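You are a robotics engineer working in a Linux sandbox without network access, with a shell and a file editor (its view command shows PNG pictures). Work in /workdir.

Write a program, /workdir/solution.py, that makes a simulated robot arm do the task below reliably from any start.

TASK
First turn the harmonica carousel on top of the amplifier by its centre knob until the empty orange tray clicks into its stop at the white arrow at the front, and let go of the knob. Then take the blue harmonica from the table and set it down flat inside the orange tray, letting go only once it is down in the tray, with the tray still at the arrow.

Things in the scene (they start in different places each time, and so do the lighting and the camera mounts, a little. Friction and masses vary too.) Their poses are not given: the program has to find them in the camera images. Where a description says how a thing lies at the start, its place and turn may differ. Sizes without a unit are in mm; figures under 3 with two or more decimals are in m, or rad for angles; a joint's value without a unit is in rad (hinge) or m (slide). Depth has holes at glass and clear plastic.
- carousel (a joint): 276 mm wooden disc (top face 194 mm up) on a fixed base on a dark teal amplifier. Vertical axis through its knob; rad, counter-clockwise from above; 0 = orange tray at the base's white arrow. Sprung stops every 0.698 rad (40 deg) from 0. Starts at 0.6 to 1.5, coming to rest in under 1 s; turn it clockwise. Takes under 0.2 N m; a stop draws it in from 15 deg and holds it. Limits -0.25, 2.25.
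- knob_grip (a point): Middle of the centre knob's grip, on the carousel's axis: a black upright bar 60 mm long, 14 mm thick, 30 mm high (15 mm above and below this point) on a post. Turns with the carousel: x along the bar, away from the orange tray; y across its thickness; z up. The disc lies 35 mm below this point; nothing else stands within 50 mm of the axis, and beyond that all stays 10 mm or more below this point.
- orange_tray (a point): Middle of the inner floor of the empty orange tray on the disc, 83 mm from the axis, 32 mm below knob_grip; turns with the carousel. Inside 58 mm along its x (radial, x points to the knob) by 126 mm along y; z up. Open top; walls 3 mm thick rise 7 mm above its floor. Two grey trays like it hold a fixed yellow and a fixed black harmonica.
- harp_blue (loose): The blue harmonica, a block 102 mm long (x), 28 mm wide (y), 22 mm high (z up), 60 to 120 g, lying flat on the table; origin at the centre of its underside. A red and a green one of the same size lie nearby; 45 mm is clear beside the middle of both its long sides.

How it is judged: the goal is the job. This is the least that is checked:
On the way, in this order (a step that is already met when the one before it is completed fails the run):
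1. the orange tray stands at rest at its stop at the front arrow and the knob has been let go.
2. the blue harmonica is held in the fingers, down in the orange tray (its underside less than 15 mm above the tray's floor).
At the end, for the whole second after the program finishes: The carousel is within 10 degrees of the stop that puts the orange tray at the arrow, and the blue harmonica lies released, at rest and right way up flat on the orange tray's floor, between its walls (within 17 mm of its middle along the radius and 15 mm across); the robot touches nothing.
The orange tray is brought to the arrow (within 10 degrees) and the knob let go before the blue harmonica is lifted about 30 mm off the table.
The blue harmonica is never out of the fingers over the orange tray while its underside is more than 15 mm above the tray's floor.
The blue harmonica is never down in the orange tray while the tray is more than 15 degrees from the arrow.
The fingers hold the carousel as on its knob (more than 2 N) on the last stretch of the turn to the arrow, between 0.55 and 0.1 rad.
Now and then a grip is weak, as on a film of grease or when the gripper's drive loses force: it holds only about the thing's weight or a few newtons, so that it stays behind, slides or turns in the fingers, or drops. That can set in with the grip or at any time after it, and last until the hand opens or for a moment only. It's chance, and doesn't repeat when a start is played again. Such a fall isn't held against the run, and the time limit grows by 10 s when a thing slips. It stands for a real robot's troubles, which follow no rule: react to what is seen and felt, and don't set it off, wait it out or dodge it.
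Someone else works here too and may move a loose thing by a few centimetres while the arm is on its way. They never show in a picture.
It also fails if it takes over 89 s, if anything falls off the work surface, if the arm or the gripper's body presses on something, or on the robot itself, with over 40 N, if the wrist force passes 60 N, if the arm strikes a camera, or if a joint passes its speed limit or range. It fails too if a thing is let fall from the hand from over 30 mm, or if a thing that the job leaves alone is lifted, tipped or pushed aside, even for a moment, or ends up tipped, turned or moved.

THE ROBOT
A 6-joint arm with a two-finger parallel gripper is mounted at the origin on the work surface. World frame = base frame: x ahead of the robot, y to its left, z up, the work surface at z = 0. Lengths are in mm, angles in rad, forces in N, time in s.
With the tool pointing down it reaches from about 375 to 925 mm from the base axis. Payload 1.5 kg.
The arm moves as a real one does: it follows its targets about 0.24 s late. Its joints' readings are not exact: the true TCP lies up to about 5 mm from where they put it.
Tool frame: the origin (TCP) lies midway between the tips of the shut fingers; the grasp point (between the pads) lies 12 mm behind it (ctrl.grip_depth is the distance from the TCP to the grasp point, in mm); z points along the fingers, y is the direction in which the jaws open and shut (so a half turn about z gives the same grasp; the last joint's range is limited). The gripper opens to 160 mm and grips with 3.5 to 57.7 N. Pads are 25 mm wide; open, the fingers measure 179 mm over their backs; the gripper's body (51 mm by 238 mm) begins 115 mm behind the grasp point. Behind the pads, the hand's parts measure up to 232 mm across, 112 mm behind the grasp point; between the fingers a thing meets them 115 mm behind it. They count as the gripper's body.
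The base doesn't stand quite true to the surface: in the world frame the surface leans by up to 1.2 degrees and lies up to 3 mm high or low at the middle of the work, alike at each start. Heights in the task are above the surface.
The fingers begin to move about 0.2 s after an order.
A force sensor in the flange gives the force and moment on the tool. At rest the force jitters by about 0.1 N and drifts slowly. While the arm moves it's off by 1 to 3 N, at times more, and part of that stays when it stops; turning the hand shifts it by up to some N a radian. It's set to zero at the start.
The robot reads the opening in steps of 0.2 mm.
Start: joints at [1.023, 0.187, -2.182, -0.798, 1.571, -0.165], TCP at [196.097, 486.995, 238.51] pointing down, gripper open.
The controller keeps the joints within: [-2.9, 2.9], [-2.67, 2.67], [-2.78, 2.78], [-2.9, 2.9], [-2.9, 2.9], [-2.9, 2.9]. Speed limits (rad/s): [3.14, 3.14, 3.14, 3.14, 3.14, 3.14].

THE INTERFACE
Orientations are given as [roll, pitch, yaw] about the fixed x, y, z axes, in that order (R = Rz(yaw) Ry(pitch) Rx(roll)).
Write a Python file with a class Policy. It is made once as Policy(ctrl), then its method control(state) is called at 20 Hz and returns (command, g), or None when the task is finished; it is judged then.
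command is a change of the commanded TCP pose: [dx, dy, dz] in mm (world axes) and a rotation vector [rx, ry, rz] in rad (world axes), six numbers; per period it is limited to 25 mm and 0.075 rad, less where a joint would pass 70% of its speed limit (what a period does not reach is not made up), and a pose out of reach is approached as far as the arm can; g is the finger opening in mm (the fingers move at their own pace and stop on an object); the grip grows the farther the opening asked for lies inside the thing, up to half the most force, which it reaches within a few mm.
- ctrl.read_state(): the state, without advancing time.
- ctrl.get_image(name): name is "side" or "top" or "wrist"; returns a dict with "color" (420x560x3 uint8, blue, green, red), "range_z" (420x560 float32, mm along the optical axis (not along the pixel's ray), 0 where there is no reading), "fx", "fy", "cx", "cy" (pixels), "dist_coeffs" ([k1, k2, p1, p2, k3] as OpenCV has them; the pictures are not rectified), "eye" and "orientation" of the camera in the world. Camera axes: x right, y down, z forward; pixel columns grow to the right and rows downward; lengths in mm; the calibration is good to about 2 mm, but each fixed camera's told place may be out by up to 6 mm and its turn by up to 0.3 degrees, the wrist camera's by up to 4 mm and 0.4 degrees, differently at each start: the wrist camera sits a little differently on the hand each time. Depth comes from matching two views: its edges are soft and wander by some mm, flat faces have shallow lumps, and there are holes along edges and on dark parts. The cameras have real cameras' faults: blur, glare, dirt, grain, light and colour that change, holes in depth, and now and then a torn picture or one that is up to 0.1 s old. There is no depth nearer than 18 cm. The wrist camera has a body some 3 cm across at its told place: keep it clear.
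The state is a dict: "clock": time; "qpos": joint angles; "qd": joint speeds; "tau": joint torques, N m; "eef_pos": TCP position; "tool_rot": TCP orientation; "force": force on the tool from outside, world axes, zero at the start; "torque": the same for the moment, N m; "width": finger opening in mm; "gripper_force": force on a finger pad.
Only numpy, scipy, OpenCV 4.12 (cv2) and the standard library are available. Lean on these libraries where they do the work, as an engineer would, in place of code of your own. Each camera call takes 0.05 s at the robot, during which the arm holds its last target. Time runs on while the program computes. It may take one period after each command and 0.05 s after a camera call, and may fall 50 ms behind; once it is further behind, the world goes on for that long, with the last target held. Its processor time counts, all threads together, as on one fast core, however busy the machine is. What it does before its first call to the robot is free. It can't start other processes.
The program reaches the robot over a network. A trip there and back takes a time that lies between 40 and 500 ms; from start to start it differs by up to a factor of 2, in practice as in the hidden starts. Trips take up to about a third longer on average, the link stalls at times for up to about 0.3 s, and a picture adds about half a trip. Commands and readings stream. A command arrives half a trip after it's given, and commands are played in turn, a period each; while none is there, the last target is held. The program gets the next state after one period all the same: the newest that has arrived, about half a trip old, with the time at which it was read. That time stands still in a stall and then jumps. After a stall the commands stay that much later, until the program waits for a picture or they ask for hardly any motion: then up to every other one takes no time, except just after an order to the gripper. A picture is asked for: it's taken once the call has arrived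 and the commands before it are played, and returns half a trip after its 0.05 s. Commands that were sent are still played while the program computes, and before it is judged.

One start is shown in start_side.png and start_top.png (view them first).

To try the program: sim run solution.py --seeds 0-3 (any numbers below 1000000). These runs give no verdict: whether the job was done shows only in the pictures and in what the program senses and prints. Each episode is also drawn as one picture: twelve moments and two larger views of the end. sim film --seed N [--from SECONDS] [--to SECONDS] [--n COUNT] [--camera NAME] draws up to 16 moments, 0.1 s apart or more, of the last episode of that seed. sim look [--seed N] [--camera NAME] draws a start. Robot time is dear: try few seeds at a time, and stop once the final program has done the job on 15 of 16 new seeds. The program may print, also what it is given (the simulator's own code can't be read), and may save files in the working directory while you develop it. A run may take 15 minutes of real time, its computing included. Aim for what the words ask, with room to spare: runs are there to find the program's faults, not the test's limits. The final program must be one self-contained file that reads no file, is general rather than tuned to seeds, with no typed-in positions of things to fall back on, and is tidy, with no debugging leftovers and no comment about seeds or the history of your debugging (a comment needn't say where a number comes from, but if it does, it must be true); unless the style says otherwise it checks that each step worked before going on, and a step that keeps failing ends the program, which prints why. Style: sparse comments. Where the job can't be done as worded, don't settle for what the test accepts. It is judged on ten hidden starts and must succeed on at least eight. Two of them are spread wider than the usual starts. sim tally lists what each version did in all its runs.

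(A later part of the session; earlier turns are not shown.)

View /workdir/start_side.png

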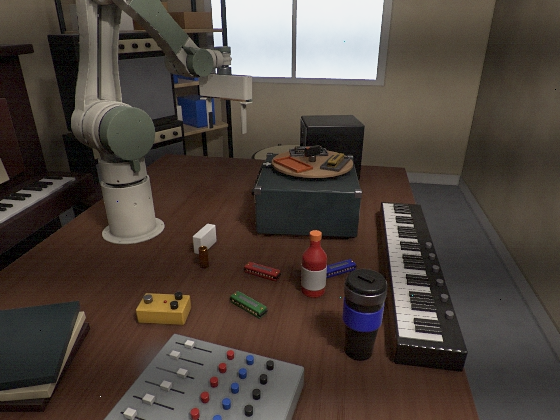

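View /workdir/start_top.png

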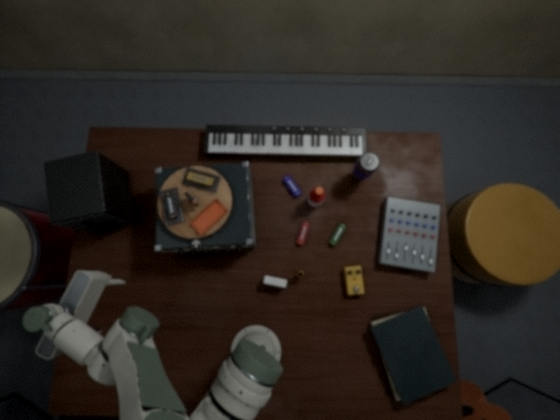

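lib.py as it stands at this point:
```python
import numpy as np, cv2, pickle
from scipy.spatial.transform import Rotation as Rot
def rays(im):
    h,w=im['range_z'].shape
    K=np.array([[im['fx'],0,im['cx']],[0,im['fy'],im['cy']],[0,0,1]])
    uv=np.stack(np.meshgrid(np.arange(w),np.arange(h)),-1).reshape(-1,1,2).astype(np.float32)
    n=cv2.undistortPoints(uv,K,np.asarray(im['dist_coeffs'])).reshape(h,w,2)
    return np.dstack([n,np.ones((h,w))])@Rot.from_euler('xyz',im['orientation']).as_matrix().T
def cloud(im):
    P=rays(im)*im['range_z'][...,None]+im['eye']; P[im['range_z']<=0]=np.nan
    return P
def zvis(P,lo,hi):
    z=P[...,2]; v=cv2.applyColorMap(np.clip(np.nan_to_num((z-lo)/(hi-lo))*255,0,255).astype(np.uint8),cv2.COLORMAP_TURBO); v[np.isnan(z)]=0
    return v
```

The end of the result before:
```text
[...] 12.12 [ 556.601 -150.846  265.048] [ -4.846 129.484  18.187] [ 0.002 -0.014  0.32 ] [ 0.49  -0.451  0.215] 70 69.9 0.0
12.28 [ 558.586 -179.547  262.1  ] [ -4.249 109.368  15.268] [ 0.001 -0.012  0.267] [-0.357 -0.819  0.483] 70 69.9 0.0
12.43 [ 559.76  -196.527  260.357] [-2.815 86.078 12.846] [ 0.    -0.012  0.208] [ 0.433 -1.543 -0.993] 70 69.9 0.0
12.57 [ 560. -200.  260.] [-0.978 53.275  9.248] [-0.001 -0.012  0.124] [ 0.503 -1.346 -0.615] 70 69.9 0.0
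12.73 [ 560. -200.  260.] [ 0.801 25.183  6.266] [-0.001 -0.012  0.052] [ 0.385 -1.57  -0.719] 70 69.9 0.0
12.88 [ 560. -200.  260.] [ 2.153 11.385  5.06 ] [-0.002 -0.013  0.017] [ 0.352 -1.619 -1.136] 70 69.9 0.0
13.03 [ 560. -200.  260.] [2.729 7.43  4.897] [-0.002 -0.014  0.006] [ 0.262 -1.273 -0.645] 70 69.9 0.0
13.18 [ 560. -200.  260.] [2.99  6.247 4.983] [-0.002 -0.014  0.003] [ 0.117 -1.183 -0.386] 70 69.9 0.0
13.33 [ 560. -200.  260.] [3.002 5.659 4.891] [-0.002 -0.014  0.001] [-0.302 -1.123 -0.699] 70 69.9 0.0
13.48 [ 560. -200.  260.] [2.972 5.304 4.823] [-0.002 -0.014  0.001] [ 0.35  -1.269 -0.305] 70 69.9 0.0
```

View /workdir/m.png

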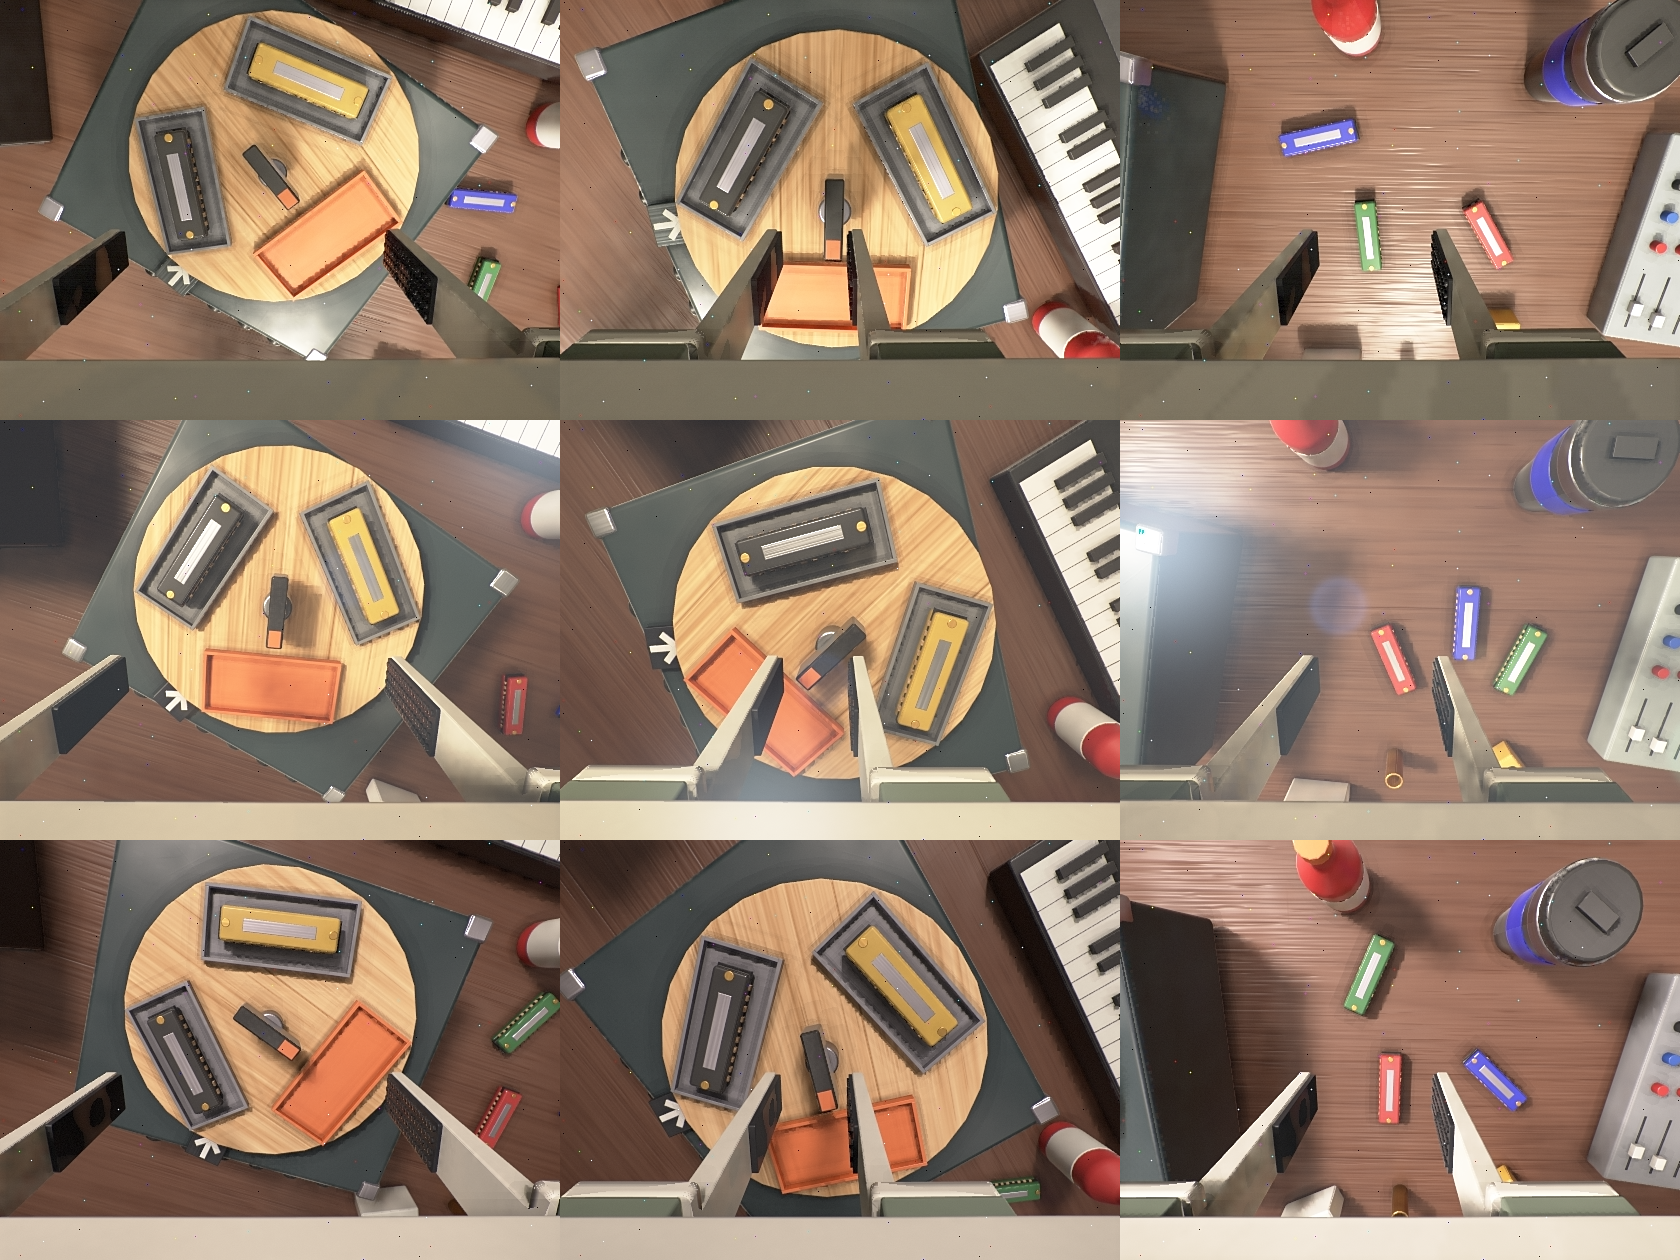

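```bash
cd /workdir; cat >> lib.py <<'E'
def project(im,P):
    R=Rot.from_euler('xyz',im['orientation']).as_matrix()
    q=(P-im['eye'])@R; x=q[...,0]/q[...,2]; y=q[...,1]/q[...,2]
    k1,k2,p1,p2,k3=im['dist_coeffs']; r=x*x+y*y; f=1+r*(k1+r*(k2+r*k3))
    return np.stack([im['fx']*(x*f+2*p1*x*y+p2*(r+2*x*x))+im['cx'],im['fy']*(y*f+p1*(r+2*y*y)+2*p2*x*y)+im['cy']],-1).astype(np.float32)
def plane(P):
    A=np.c_[P[:,:2],np.ones(len(P))]; w=np.abs(P[:,2]-np.median(P[:,2]))<10
    for t in (6,4,2.5,2,2):
        c=np.linalg.lstsq(A[w],P[w,2],rcond=None)[0]; w=np.abs(A@c-P[:,2])<t
    return c,(A@c-P[:,2])[w].std()
E
python3 -c "
from lib import *
import glob
np.set_printoptions(precision=4,suppress=True,linewidth=200)
rows=[]
for f in sorted(glob.glob('d/ex_*')):
    log,ims=pickle.load(open(f,'rb'))
    w=[i for n,i,s in ims if n=='wrist']
    c=log[150][1][:2]+[12,8]
    row=[]
    for k in (1,2):
        P=cloud(w[k]); m=(np.hypot(*(P[...,:2]-c).transpose(2,0,1))<125)&(P[...,2]<205)
        pl,sd=plane(P[m]); print(pl[:2],pl@np.r_[c,1],sd)
        g=np.arange(-210,210)*1.; X,Y=np.meshgrid(g,g,indexing='ij'); X=c[0]-X;Y=c[1]-Y
        uv=project(w[k],np.dstack([X,Y,pl[0]*X+pl[1]*Y+pl[2]]))
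        row.append(cv2.remap(w[k]['color'],uv,None,1))
        P[...,2]-=P[...,:2]@pl[:2]+pl[2]
        row.append(cv2.remap(zvis(P,-40,55),uv,None,1))
    rows.append(np.hstack(row))
    for im in (ims[0][1],w[5]):
        P=cloud(im); m=(np.abs(P[...,2])<25)&(P[...,0]>200)&(P[...,0]<800)&(np.abs(P[...,1])<600); pl,sd=plane(P[m]); print(' table',pl[:2],pl@[560,-200,1],pl@np.r_[c,1],sd)
cv2.imwrite('m.png',np.vstack(rows))
"
```

View /workdir/m.png

```text
[ 0.0135 -0.0194] 190.92881895600783 1.1151148449687462
[ 0.0148 -0.0226] 191.04382047177435 1.1060152562504861
 table [ 0.0091 -0.0084] 2.974502442264356 -0.2564974994121383 1.1353788329676069
 table [ 0.0112 -0.0109] -1.2149677064980526 -5.409700904797405 0.8444657865918473
[ 0.0093 -0.0217] 193.11509707007346 1.0749438321318459
[ 0.0102 -0.0186] 192.93262636274503 1.055939648187161
 table [ 0.0144 -0.008 ] 7.673316923515448 4.2921532280199175 1.1426600848789201
 table [ 0.0132 -0.0154] 1.5030470278330768 -4.996972297867636 0.8419988059342145
[ 0.0062 -0.0155] 195.65774657972497 1.0958450302974623
[ 0.0078 -0.0198] 195.6243339274364 1.1011133901670267
 table [ 0.0114 -0.0107] -1.0040227244808335 -5.412230562310515 1.1316128331097193
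 table [ 0.0114 -0.0092] 4.161646601985714 0.3141591028040871 0.8372537870225913
```

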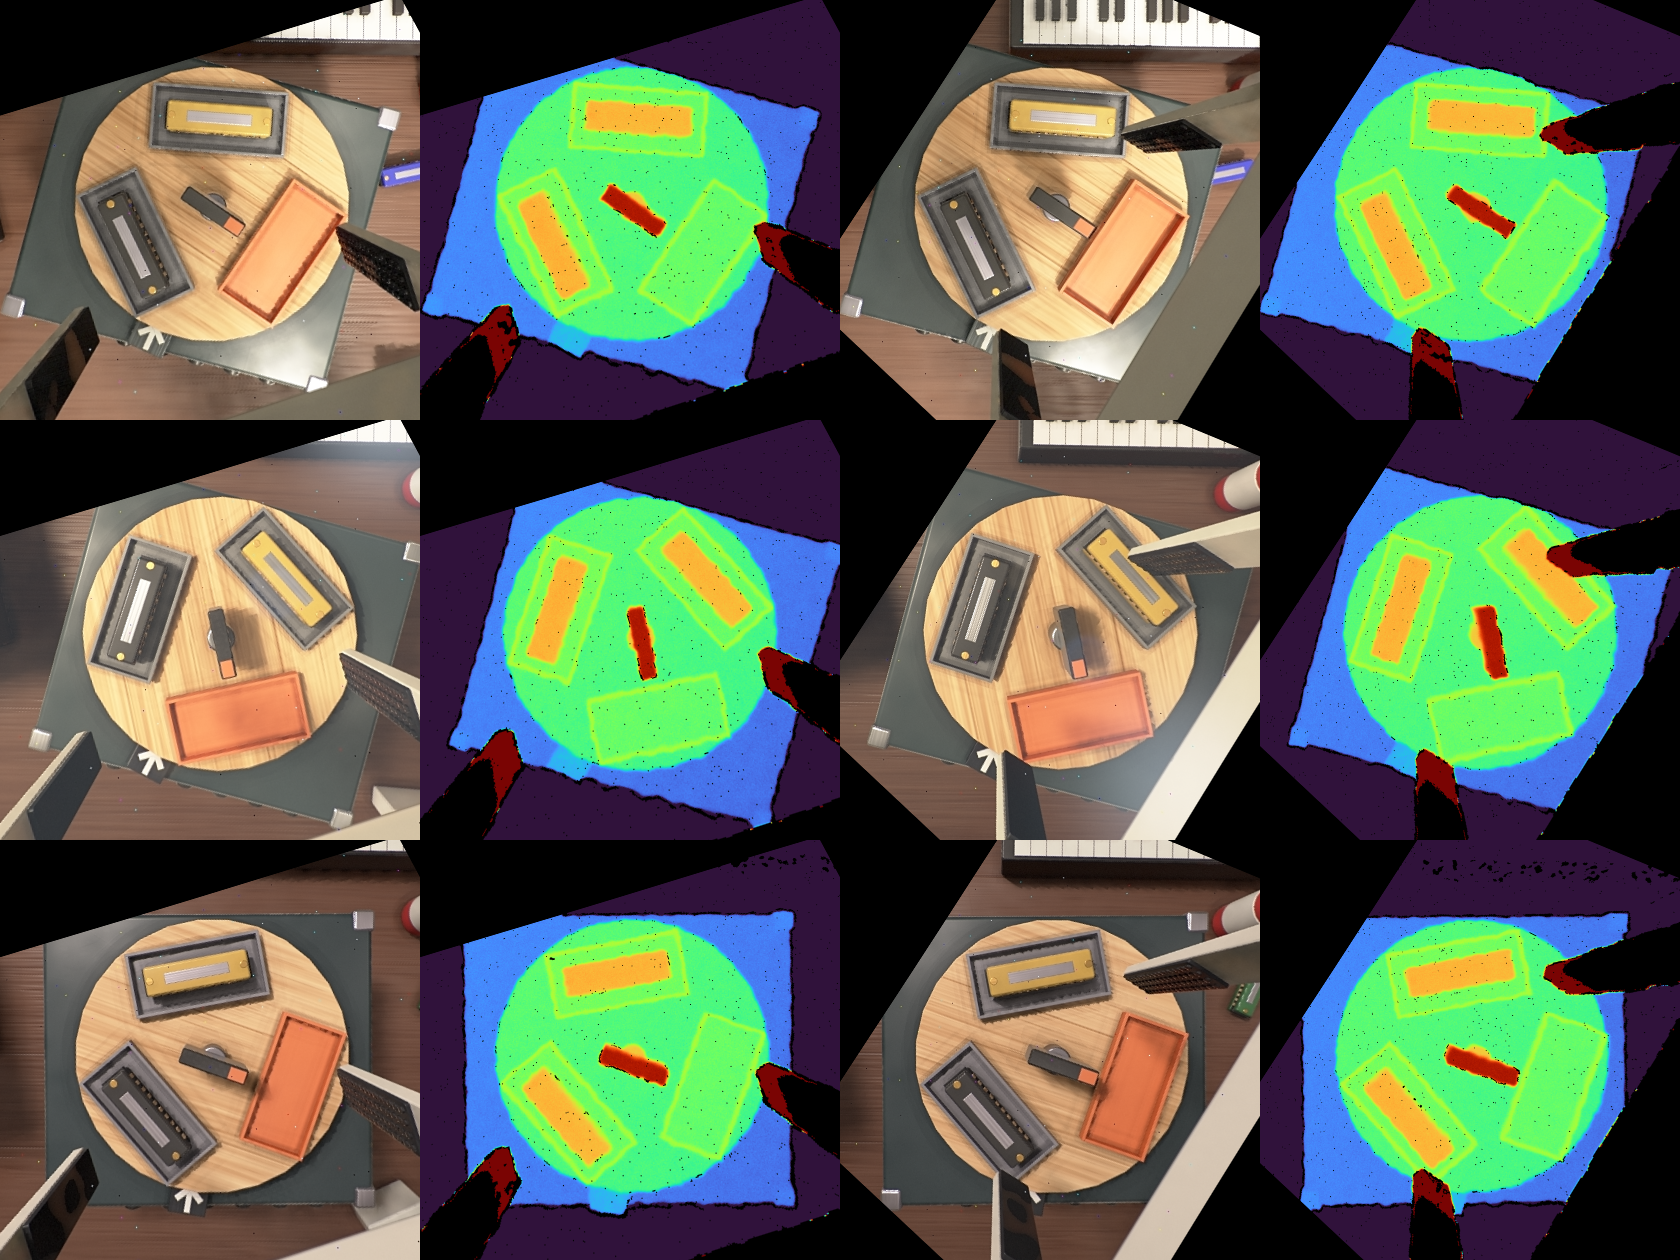

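```bash
cd /workdir; python3 -c "
from lib import *
import glob
np.set_printoptions(precision=2,suppress=True,linewidth=200)
rows=[]
for f in sorted(glob.glob('d/ex_*')):
    log,ims=pickle.load(open(f,'rb'))
    w=[(i,s) for n,i,s in ims if n=='wrist']
    im,s=w[0]; R=Rot.from_euler('xyz',s['tool_rot']).as_matrix()
    T=(cloud(im)-s['eef_pos'])@R
    Z=lambda a:cv2.resize(a,None,fx=3,fy=3,interpolation=cv2.INTER_CUBIC)
    row=[Z(im['color'][215:335,40:150]),Z(zvis(T,-40,20)[215:335,40:150]),Z(im['color'][215:335,360:470]),Z(zvis(T,-40,20)[215:335,360:470])]
    row.append(Z(w[4][0]['color'][215:335,200:310]))
    rows.append(np.hstack(row))
    for im,s in (w[0],w[1],w[2]):
      R=Rot.from_euler('xyz',s['tool_rot']).as_matrix()
      T=(cloud(im)-s['eef_pos'])@R
      for sg in (1,-1):
        m=(T[...,2]<12)&(T[...,1]*sg>60)&(T[...,1]*sg<100)&(abs(T[...,0])<30); Q=T[m]
        print(len(Q),*[np.percentile(Q[:,k],[5,50,90,97]) for k in range(3)])
cv2.imwrite('m.png',np.vstack(rows))
rows=[]
for f in sorted(glob.glob('d/ex_*')):
    log,ims=pickle.load(open(f,'rb'))
    w=[i for n,i,s in ims if n=='wrist']
    c=log[150][1][:2]+[12,8]
    g=np.arange(0,400)/4.; X,Y=np.meshgrid(g,g,indexing='ij'); X=c[0]-105-X;Y=c[1]+100-Y
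    uv=project(w[1],np.dstack([X,Y,X*0+172]))
    a=cv2.remap(w[1]['color'],uv,None,2);b=cv2.remap(zvis(cloud(w[1]),155,195),uv,None,2)
    rows.append(np.vstack([a,b]))
cv2.imwrite('m2.png',np.hstack(rows))
"
```

View /workdir/m.png

View /workdir/m2.png

```text
970 [-10.81   5.37  13.08  13.67] [78.94 80.08 85.79 91.68] [-30.3  -17.47  -2.77   4.18]
1165 [-10.69   3.51  12.66  13.16] [-89.39 -80.78 -79.99 -79.66] [-30.22 -19.25  -3.79   2.75]
926 [-9.72  4.86 12.61 13.46] [78.94 80.05 85.49 90.42] [-30.57 -16.66  -2.19   5.4 ]
1181 [-9.56  4.51 12.61 13.06] [-88.61 -80.75 -79.99 -79.78] [-30.28 -18.96  -2.66   3.3 ]
959 [-11.16   5.64  13.    13.76] [79.06 80.02 86.61 92.76] [-29.91 -16.77  -1.68   5.75]
1245 [-10.9    3.88  12.63  13.1 ] [-90.07 -80.79 -80.04 -79.82] [-30.33 -17.7   -1.67   5.3 ]
954 [-13.41   2.03   9.4    9.89] [79.88 80.91 86.69 91.71] [-30.48 -18.55  -5.01   2.48]
1300 [-13.21   1.09   9.89  10.38] [-88.28 -80.24 -79.56 -79.26] [-30.86 -18.02  -4.21   1.69]
946 [-13.06   1.74   9.56  10.01] [79.69 80.8  86.53 91.45] [-30.99 -17.9   -4.07   5.13]
1337 [-12.81   1.29   9.76  10.12] [-88.7  -80.24 -79.47 -79.21] [-30.67 -17.91  -3.77   3.57]
1027 [-14.39   1.39   9.36   9.73] [79.78 80.89 86.7  91.51] [-30.53 -17.72  -3.31   4.64]
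1356 [-13.2    1.31   9.47  10.1 ] [-88.41 -80.14 -79.31 -78.92] [-30.91 -18.19  -3.53   2.3 ]
836 [-12.63   5.58  12.79  13.29] [78.99 80.35 86.54 92.63] [-30.43 -18.4   -6.66   2.19]
1175 [-9.94  3.25 12.14 12.71] [-88.79 -80.81 -79.94 -79.59] [-30.17 -18.22  -6.5    1.33]
889 [-10.72   4.59  12.89  13.36] [79.21 80.54 86.18 91.99] [-30.37 -18.11  -5.68   0.75]
997 [-9.9   5.05 12.28 12.81] [-89.3  -80.73 -79.9  -79.6 ] [-28.94 -18.38  -6.36   0.34]
905 [-12.87   4.49  13.05  13.52] [79.42 80.43 86.35 91.6 ] [-30.47 -18.58  -5.61   2.67]
1099 [-12.14   3.99  12.06  12.61] [-90.37 -80.8  -80.03 -79.67] [-30.93 -19.19  -5.91   2.02]
```

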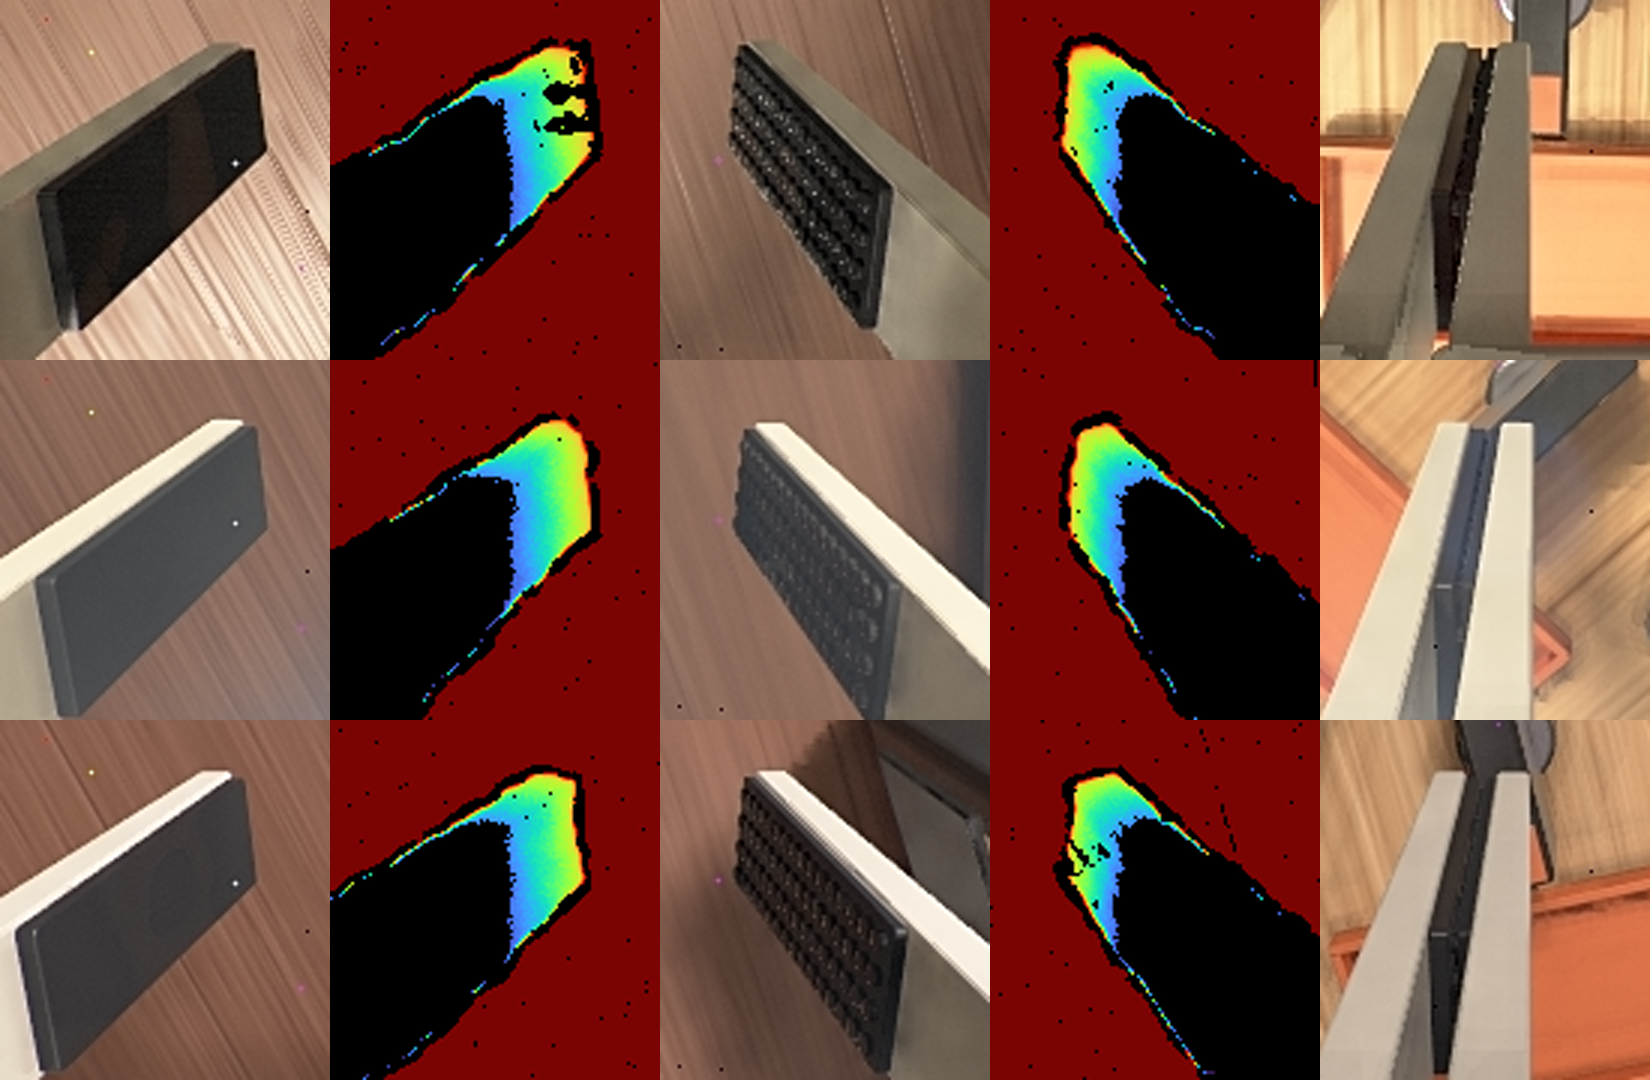

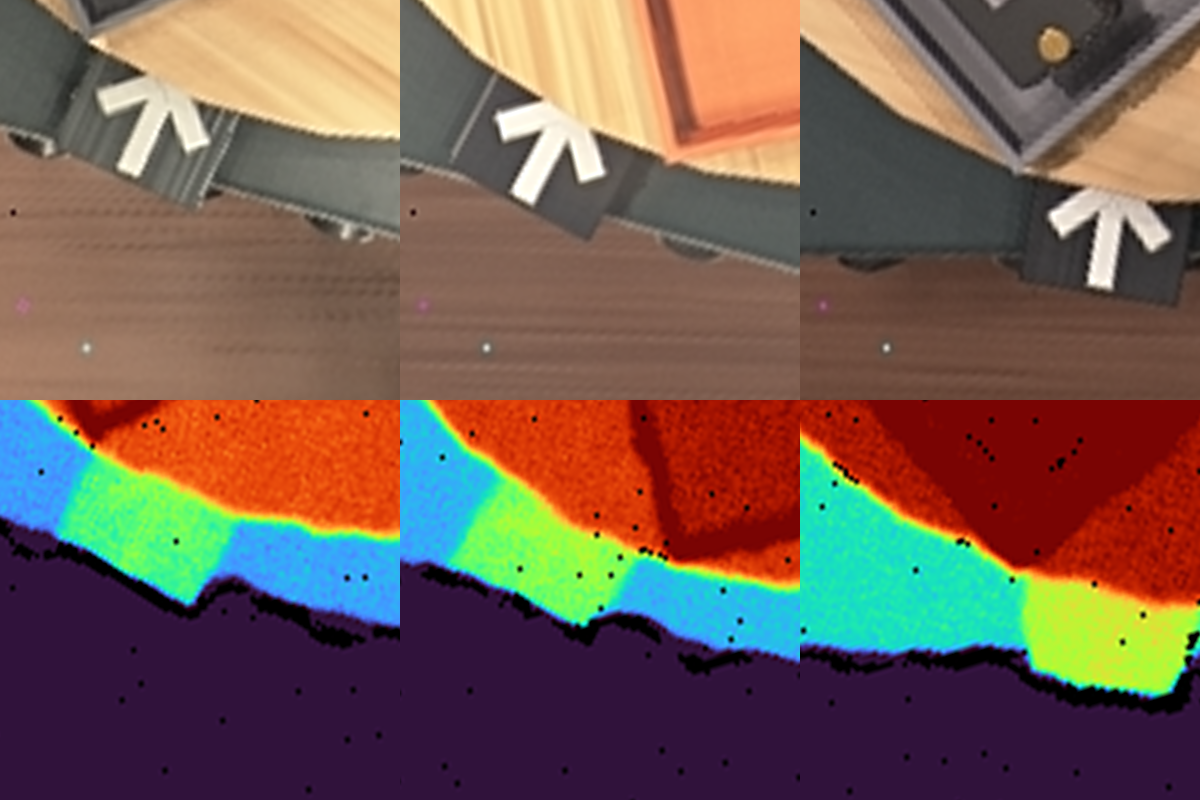

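```bash
cd /workdir; cat > part1.py <<'E'
"""Turn the carousel's orange tray to the arrow, then set the blue harmonica into it.

Lengths are in mm. Poses are kept in the surface frame: the world frame leaned and raised so
that the table is its plane z = 0.
"""
from collections import deque
from dataclasses import dataclass
from functools import lru_cache
from itertools import product

import cv2
import numpy as np
from scipy import ndimage
from scipy.optimize import least_squares
from scipy.spatial.transform import Rotation as Rot

DT = 0.05
EX, EY, EZ = np.eye(3)

DISC_RADIUS, DISC_HEIGHT = 138.0, 194.0
KNOB_GRIP, KNOB_TOP, KNOB_THICKNESS = 35.0, 50.0, 14.0  # heights above the disc
TRAY_RADIUS, TRAY_FLOOR, TRAY_RIM = 83.0, 3.0, 10.0
TRAY_HALF = np.array([32.0, 66.0])
ARROW_LEVEL = -16.0
ARROW_STROKES = [((142, 0), (165, 0)), ((142, 0), (154, 12)), ((142, 0), (154, -12))]
HARP = np.array([102.0, 28.0, 22.0])
PAD_HALF = 12.5


class Failed(Exception):
    pass


def wrap(angle):
    return (angle + np.pi) % (2 * np.pi) - np.pi


def heading(angle):
    return np.stack([np.cos(angle), np.sin(angle), np.zeros_like(angle)], -1)


def yaw_of(rot):
    x = rot.apply(EX)
    return np.arctan2(x[1], x[0])


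def pointing_down(yaw, tilt=0.0):
    return Rot.from_euler("xyz", [np.pi, tilt, yaw])


def fit_plane(points, scale):
    """Robust z = a x + b y + c."""
    points = points[:: len(points) // 3000 + 1]
    design = np.c_[points[:, :2], np.ones(len(points))]
    return least_squares(lambda c: design @ c - points[:, 2], [0, 0, np.median(points[:, 2])],
                         jac=lambda c: design, loss="cauchy", f_scale=scale, x_scale="jac").x


def hand_boxes(opening):
    """Lower and upper corners, in the tool frame, of six finger boxes, body, camera and wrist."""
    boxes = []
    for side, (thickness, back, front) in product((1, -1), ((11, -40, 0), (19, -100, -40), (36, -127, -100))):
        y = sorted((side * opening / 2, side * (opening / 2 + thickness)))
        boxes.append([(-13, y[0], back), (13, y[1], front)])
    boxes += [[(-26, -119, -200), (26, 119, -126)], [(58, -6, -218), (98, 34, -178)],
              [(-60, -60, -340), (60, 60, -195)]]
    return np.array(boxes, float)


@lru_cache(maxsize=None)
def pixel_rays(shape, fx, fy, cx, cy, distortion):
    pixels = np.indices(shape, np.float32)[::-1].reshape(2, -1).T
    matrix = np.array([[fx, 0, cx], [0, fy, cy], [0, 0, 1]])
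    flat = cv2.undistortPoints(pixels[:, None].copy(), matrix, np.array(distortion))
    return np.dstack([flat.reshape(*shape, 2), np.ones(shape, np.float32)])


class View:
    """One picture, with a 3D point for each pixel (NaN where there is no depth)."""

    def __init__(self, image, eye, rot):
        self.lens = tuple(image[k] for k in ("fx", "fy", "cx", "cy")) + (tuple(image["dist_coeffs"]),)
        self.eye, self.rot = eye, rot.as_matrix()
        self.color = cv2.medianBlur(image["color"], 3).astype(np.float32)
        self.depth = image["range_z"]
        rays = pixel_rays(self.depth.shape, *self.lens) @ self.rot.T.astype(np.float32)
        self.points = rays * np.where(self.depth > 0, self.depth, np.nan)[..., None] + eye.astype(np.float32)
        self.hand = np.zeros(self.depth.shape, np.uint8)

    def project(self, points):
        fx, fy, cx, cy, (k1, k2, p1, p2, k3) = self.lens
        local = (points - self.eye) @ self.rot
        x, y = (np.clip(local[..., i] / local[..., 2], -1.3, 1.3) for i in (0, 1))
        r2 = x * x + y * y
        radial = 1 + r2 * (k1 + r2 * (k2 + r2 * k3))
        u = x * radial + 2 * p1 * x * y + p2 * (r2 + 2 * x * x)
        v = y * radial + 2 * p2 * x * y + p1 * (r2 + 2 * y * y)
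        return np.stack([fx * u + cx, fy * v + cy], -1).astype(np.float32)

    def sample(self, channel, grid):
        """The channel at a 2D grid of 3D points; NaN outside the picture and on the hand."""
        channel = np.where(self.hand, np.nan, channel).astype(np.float32)
        return cv2.remap(channel, self.project(grid), None, cv2.INTER_LINEAR, borderValue=np.nan)

    def mask_hand(self, pos, rot, opening):
        for box in hand_boxes(opening)[:6]:
            corners = pos + rot.apply(list(product(*box.T)))
            cv2.fillConvexPoly(self.hand, cv2.convexHull(self.project(corners).astype(np.int32)), 1)
        edge = pos + rot.apply([(26, y, -128) for y in np.linspace(-60, 80, 5)])
        self.hand[int(self.project(edge)[:, 1].min()) - 4:] = 1
        self.hand = cv2.dilate(self.hand, np.ones((7, 7), np.uint8))

    def solid_points(self, jump):
        """Points off the hand and off depth edges."""
        near = cv2.erode(np.where(self.depth > 0, self.depth, 1e5).astype(np.float32), None)
        keep = (self.depth > 0) & (cv2.dilate(self.depth, None) - near < jump)
        return self.points[keep & (cv2.dilate(self.hand, None, iterations=3) == 0)]


def masked_mean(values, axis):
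    return np.nansum(values, axis) / np.maximum(np.isfinite(values).sum(axis), 1)


def camera_offset(view, pos, rot, opening):
    """Where the wide-open fingers show in the wrist picture, less where they are (tool frame)."""
    local = (view.points[view.depth > 0] - pos) @ rot.as_matrix()
    x, y, z = local[(local[:, 2] < -8) & (np.abs(local[:, 0]) < 22)].T
    fingers = [np.abs(y - side * opening / 2) < 14 for side in (1, -1)]
    if min(f.sum() for f in fingers) < 100:
        return None
    pads = [y[f & (x < np.percentile(x[f], 95) - 4)] for f in fingers]
    dy = np.mean([np.median(pad) for pad in pads])
    backs = np.abs(y - dy) - opening / 2
    fronts = x[(backs > 2) & (backs < 8) & (x > 5)]
    if len(fronts) < 20:
        return None
    dx = np.median(fronts) - PAD_HALF

    # The tips are where the dark pads end.
    along = np.arange(-14, 14.1, 0.25)
    brightness = np.log(view.color.sum(2) + 30)
    step = 0
    for side in (1, -1):
        gx, gz = np.meshgrid(dx + np.linspace(-8, 8, 17), along)
        grid = np.dstack([gx, np.full_like(gx, dy + side * opening / 2), gz])
        profile = view.sample(brightness, grid @ rot.as_matrix().T + pos).mean(1)
        step = step + ndimage.gaussian_filter1d(profile, 5, order=1)
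    offset = np.array([dx, dy, along[np.argmax(step)]])
    return offset if np.abs(offset).max() < 7 else None


def find_disc(view):
    """Rough centre of the carousel in an overhead picture."""
    cell = 5.0
    gx, gy = np.meshgrid(np.arange(150, 1000, cell), np.arange(-850, 850, cell))
    grid = np.dstack([gx, gy, np.full_like(gx, DISC_HEIGHT)])
    height = view.sample(ndimage.grey_closing(np.nan_to_num(view.points[..., 2]), 3), grid)
    level = ((height > DISC_HEIGHT - 12) & (height < DISC_HEIGHT + 30)).astype(np.float32)
    radius = cell * np.hypot(*np.mgrid[-35:36, -35:36])
    inside, around = radius < DISC_RADIUS, (radius > DISC_RADIUS) & (radius < DISC_RADIUS + 30)
    score = cv2.filter2D(level, -1, inside / inside.sum() - around / around.sum())
    return grid.reshape(-1, 3)[np.argmax(score)] if score.max() > 0.55 else None


def fit_disc(view, guess):
    """Centre of the disc's top face, from its depth and the colour edge of its rim."""
    points = view.points[view.depth > 0]
    heights = points[np.hypot(*(points - guess)[:, :2].T) < DISC_RADIUS - 15, 2]
    heights = heights[np.abs(heights - guess[2]) < 20]
    if len(heights) < 3000:
        return None
    level = np.percentile(heights, 25)
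    for _ in range(4):
        level = heights[np.abs(heights - level) < 1.8].mean()
    centre = np.r_[guess[:2], level]

    rays = heading(np.linspace(0, 2 * np.pi, 180, endpoint=False))
    span = np.arange(-60, 61) / 2
    wood = view.sample(2 * view.color[..., 2] - view.color[..., 0],
                       centre + rays[:, None] * (DISC_RADIUS + span)[:, None])
    edge = np.nan_to_num(-ndimage.gaussian_filter1d(wood, 2, axis=1, order=1))
    rows = np.arange(len(rays))
    shifts = np.array(list(product(np.arange(-16, 17.0), repeat=2)))
    columns = np.rint(60 + 2 * shifts @ rays[:, :2].T).astype(int)
    best = np.argmax(edge[rows, columns].sum(1))
    window = columns[best][:, None] + np.arange(-6, 7)
    peak = window[rows, edge[rows[:, None], window].argmax(1)]
    strength = edge[rows, peak]
    rim = (rays[:, :2] * (DISC_RADIUS + span[peak])[:, None])[strength > 0.3 * np.percentile(strength, 80)]
    if len(rim) < 60:
        return None
    fit = least_squares(lambda c: np.hypot(*(rim - c[:2]).T) - c[2], np.r_[shifts[best], DISC_RADIUS],
                        loss="cauchy", f_scale=0.5)
    if abs(fit.x[2] - DISC_RADIUS) > 3 or (np.abs(fit.fun) < 1.2).sum() < 60:
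        return None
    return centre + np.r_[fit.x[:2], 0]


def turned_grid(centre, angles, pattern):
    """The 2D pattern laid round the centre at each of the angles, one row for each."""
    return (centre + heading(angles)[:, None] * pattern[:, :1]
            + heading(angles + np.pi / 2)[:, None] * pattern[:, 1:])


def find_tray(view, centre):
    """Bearing of the orange tray from the carousel's axis."""
    _, green, red = cv2.split(view.color)
    redness = (red - green) / (red + green + 20)
    pattern = np.mgrid[-41:42:2, -75:76:2].reshape(2, -1).T.astype(float)
    outside = (np.abs(pattern) - TRAY_HALF).max(1)
    pattern[:, 0] += TRAY_RADIUS
    keep = (outside > -10) & (np.hypot(*pattern.T) < DISC_RADIUS - 6)
    angles = np.radians(np.arange(0, 360, 4.0))
    for _ in range(2):
        values = view.sample(redness, turned_grid(centre + TRAY_RIM * EZ, angles, pattern[keep]))
        score = masked_mean(values[:, outside[keep] < 0], 1) - masked_mean(values[:, outside[keep] > 0], 1)
        score[np.isfinite(values).mean(1) < 0.5] = 0
        best = angles[np.argmax(score)]
        angles = best + np.radians(np.arange(-4, 4.1, 0.2))
    return (wrap(best),score.max()) if score.max() > 0.04 else None


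def find_arrow(view, centre):
    """Bearing of the white arrow from the carousel's axis."""
    stencil = np.zeros((37, 170), np.uint8)
    for start, end in ARROW_STROKES:
        cv2.line(stencil, (start[0], start[1] + 18), (end[0], end[1] + 18), 1, 4)
    across, radial = np.mgrid[-18:19, 149:168].reshape(2, -1)
    shape = stencil[across + 18, radial] - stencil[across + 18, radial].mean()
    angles = np.radians(np.arange(0, 360, 0.5))
    grid = turned_grid(centre + ARROW_LEVEL * EZ, angles, np.c_[radial, across].astype(float))
    white = view.sample(view.color.min(2), grid)
    white -= white.mean(1, keepdims=True)
    score = np.nan_to_num(white @ shape / (np.hypot(white.std(1), 8) * shape.std() * len(shape)))
    level = masked_mean(view.sample(view.points[..., 2], grid[:, ::7]) - centre[2] > ARROW_LEVEL - 20, 1)
    score[level < 0.3] = 0
    return (wrap(angles[np.argmax(score)]),score.max(),np.sort(score)[-30]) if score.max() > 0.45 else None
E
cat > t1.py <<'E'
from part1 import *
import pickle,glob,time
np.set_printoptions(precision=2,suppress=True,linewidth=200)
rows=[]
for f in sorted(glob.glob('d/ex_*')):
    log,ims=pickle.load(open(f,'rb'))
    im=ims[0][1]; v=View(im,im['eye'],Rot.from_euler('xyz',im['orientation'])); P=v.points[v.depth>0]
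    P=P[(abs(P[:,2])<30)&(np.hypot(P[:,0],P[:,1])<900)]; pl=fit_plane(P,2); print('plane',pl*1000)
    S=Rot.align_vectors([EZ],[[-pl[0],-pl[1],1]])[0]; o=pl[2]*EZ
    def mk(im,s,off=np.zeros(3)):
        R=S*Rot.from_euler('xyz',s['tool_rot']); p=S.apply(s['eef_pos']-o)
        return View(im,S.apply(im['eye']-o)-R.apply(off),S*Rot.from_euler('xyz',im['orientation'])),p,R
    t=time.time();g=find_disc(mk(*ims[0][1:])[0]); print('disc',g,time.time()-t)
    w=[(i,s) for n,i,s in ims if n=='wrist']
    offs=[camera_offset(*mk(*w[k]),160) for k in range(3)]; print(offs)
    off=np.median([x for x in offs if x is not None],0)
    for k in (1,2,3,4):
        t=time.time()
        v,p,R=mk(*w[k],off); v.mask_hand(p,R,w[k][1]['width'])
        c=fit_disc(v,g); tr=find_tray(v,c); a=find_arrow(v,c)
        print(c,tr,a,a and wrap(tr[0]-a[0]),time.time()-t)
        if k==1:
            gx,gy=np.meshgrid(np.arange(130,180,.125),np.arange(-25,25,.125)); G=c+ARROW_LEVEL*EZ+gx[...,None]*heading(a[0])+gy[...,None]*heading(a[0]+np.pi/2)
            A=cv2.remap(v.color,v.project(G),None,1).astype(np.uint8)
            for s,e in ARROW_STROKES: cv2.line(A,((s[0]-130)*8,(s[1]+25)*8),((e[0]-130)*8,(e[1]+25)*8),(0,0,255))
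            A=cv2.resize(A,(420,420));row=[A]
        if k in(1,3):
            B=v.color.astype(np.uint8); B[v.hand>0,1]//=2
            for q in v.project(turned_grid(c+10*EZ,np.array([tr[0]]),np.array([[51,66],[51,-66],[115,66],[115,-66.]])))[0]: cv2.circle(B,tuple(int(round(x)) for x in q),2,(255,0,0))
            for q in v.project(turned_grid(c+50*EZ,np.array([tr[0]]),np.array([[30,7],[30,-7],[-30,7],[-30,-7.]])))[0]: cv2.circle(B,tuple(int(round(x)) for x in q),2,(0,255,0))
            row.append(B)
    rows.append(np.hstack(row))
cv2.imwrite('m.png',np.vstack(rows))
E
python3 t1.py
```

View /workdir/m.png

```text
plane [   10.25    -8.5  -4433.6 ]
disc [585. 205. 194.] 0.21836137771606445
[array([ 0.6 , -0.36,  2.  ]), array([ 0.27, -0.34,  2.  ]), array([ 0.55, -0.41,  2.  ])]
[595.26 207.66 192.3 ] (np.float64(-2.1397736629450472), np.float64(0.10777088603944322)) (np.float64(2.7139869868511823), np.float64(0.7282599934528698), np.float64(0.11394282836884664)) 1.4294246573833567 0.5070047378540039
[595.33 207.72 192.24] (np.float64(-2.1397736629450472), np.float64(0.09925879588584058)) None None 0.3401343822479248
Traceback (most recent call last):
  File "/workdir/t1.py", line 21, in <module>
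    print(c,tr,a,a and wrap(tr[0]-a[0]),time.time()-t)
                            ~~^^^
TypeError: 'NoneType' object is not subscriptable
```

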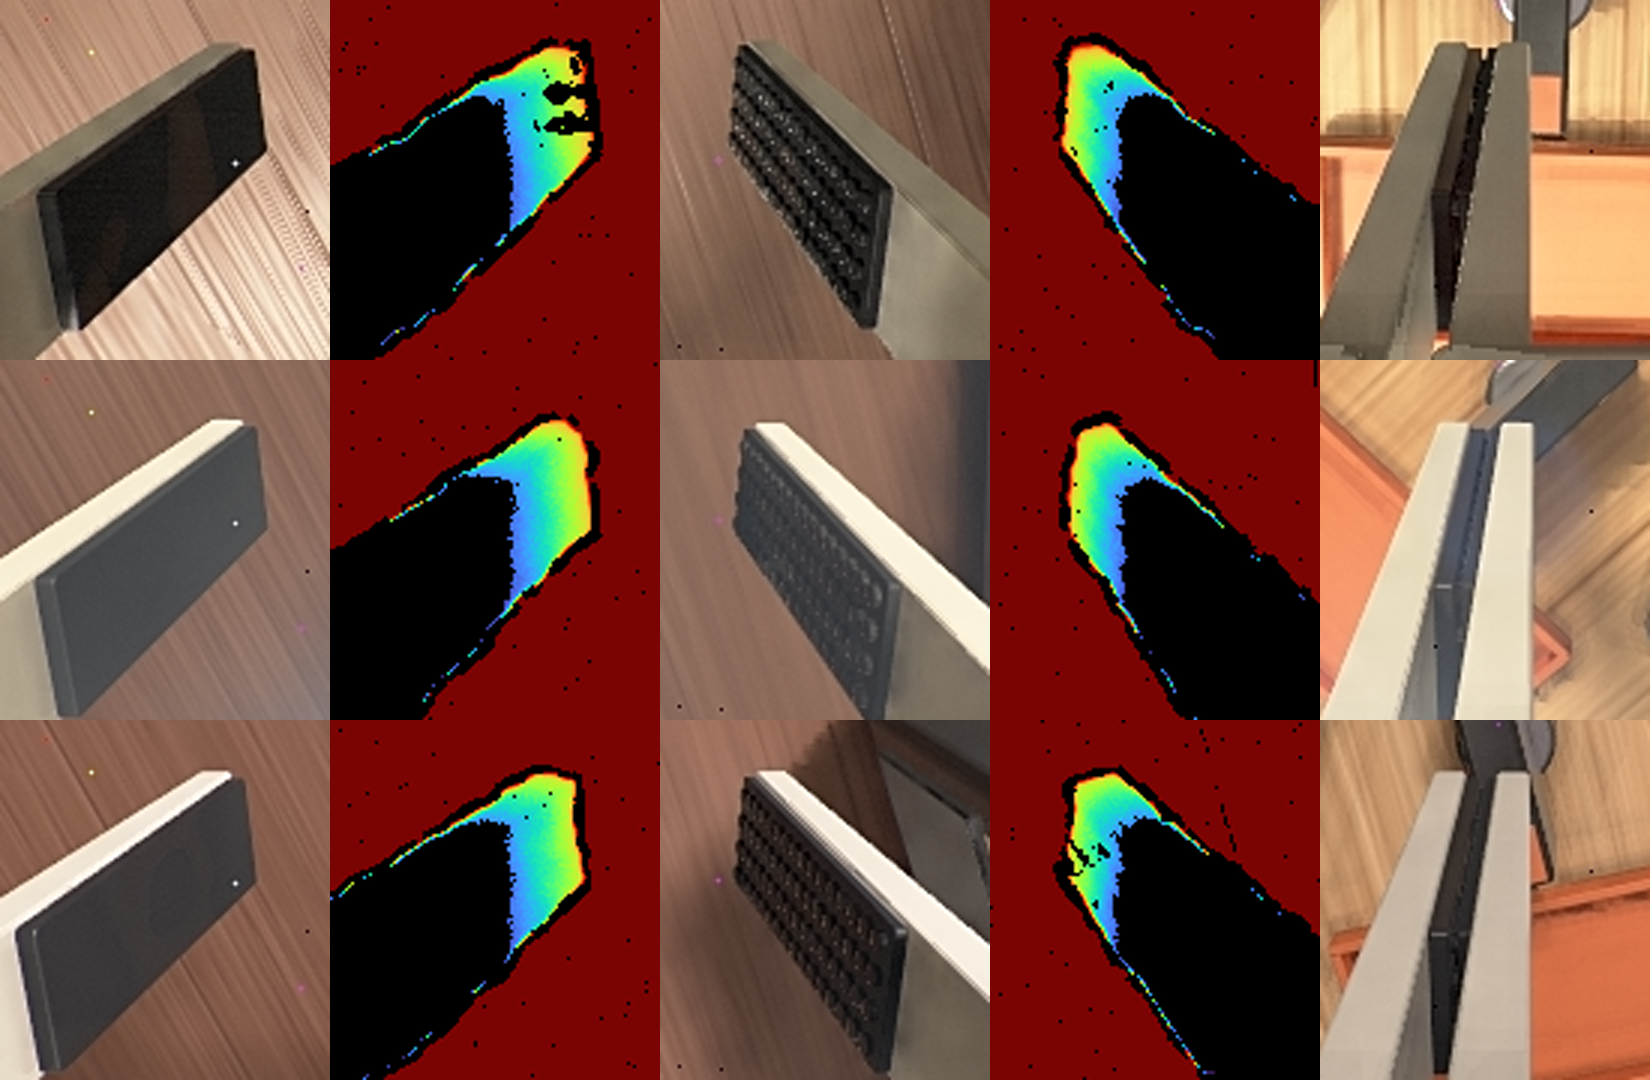

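```bash
cd /workdir; sed -i 's/print(c,tr,a,a and wrap(tr\[0\]-a\[0\]),time.time()-t)/print(c,np.array(tr),np.array(a),a and tr and wrap(tr[0]-a[0]),time.time()-t)/; s/if k in(1,3):/if k in(1,2):/' t1.py; python3 t1.py
```

View /workdir/m.png

```text
plane [   10.25    -8.5  -4433.6 ]
disc [585. 205. 194.] 0.29322266578674316
[array([ 0.6 , -0.36,  2.  ]), array([ 0.27, -0.34,  2.  ]), array([ 0.55, -0.41,  2.  ])]
[595.26 207.66 192.3 ] [-2.14  0.11] [2.71 0.73 0.11] 1.4294246573833567 1.3513157367706299
[595.33 207.72 192.24] [-2.14  0.1 ] None None 0.9027025699615479
[595.34 207.76 192.28] None [2.71 0.7  0.14] None 0.41026806831359863
[595.36 207.76 192.23] None [2.71 0.69 0.13] None 0.15749454498291016
plane [   16.65    -8.58 -2933.13]
disc [565. 215. 194.] 0.036759138107299805
[array([-2.79,  0.19, -0.5 ]), array([-2.72,  0.11, -0.5 ]), array([-3.04,  0.24,  0.  ])]
[561.08 210.53 187.31] [-2.94  0.12] [2.65 0.71 0.2 ] 0.6946410422937435 2.015484094619751
[561.39 211.41 187.22] [-2.93  0.1 ] None None 0.574737548828125
[561.37 211.37 187.18] [-2.95  0.11] [2.65 0.71 0.1 ] 0.6841690667817772 0.5289421081542969
[561.37 211.38 187.2 ] [-2.99  0.11] [2.65 0.71 0.1 ] 0.6352998477259355 0.21898150444030762
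plane [    12.98    -12.29 -10219.68]
disc [540. 190. 194.] 0.04235363006591797
[array([ 0.16, -0.38, -3.  ]), array([ 0.28, -0.18, -3.  ]), array([ 0.28, -0.3 , -3.  ])]
[541.42 192.65 197.4 ] [-1.91  0.15] [2.98 0.69 0.03] 1.3927727430914754 1.7281885147094727
[541.33 192.54 197.27] [-1.91  0.14] None None 0.27504897117614746
[541.38 192.56 197.25] [-1.91  0.14] [2.98 0.69 0.02] 1.389282084587486 0.21381425857543945
[541.34 192.49 197.22] [-1.62  0.05] [2.98 0.69 0.04] 1.6824973989225338 0.5114216804504395
```

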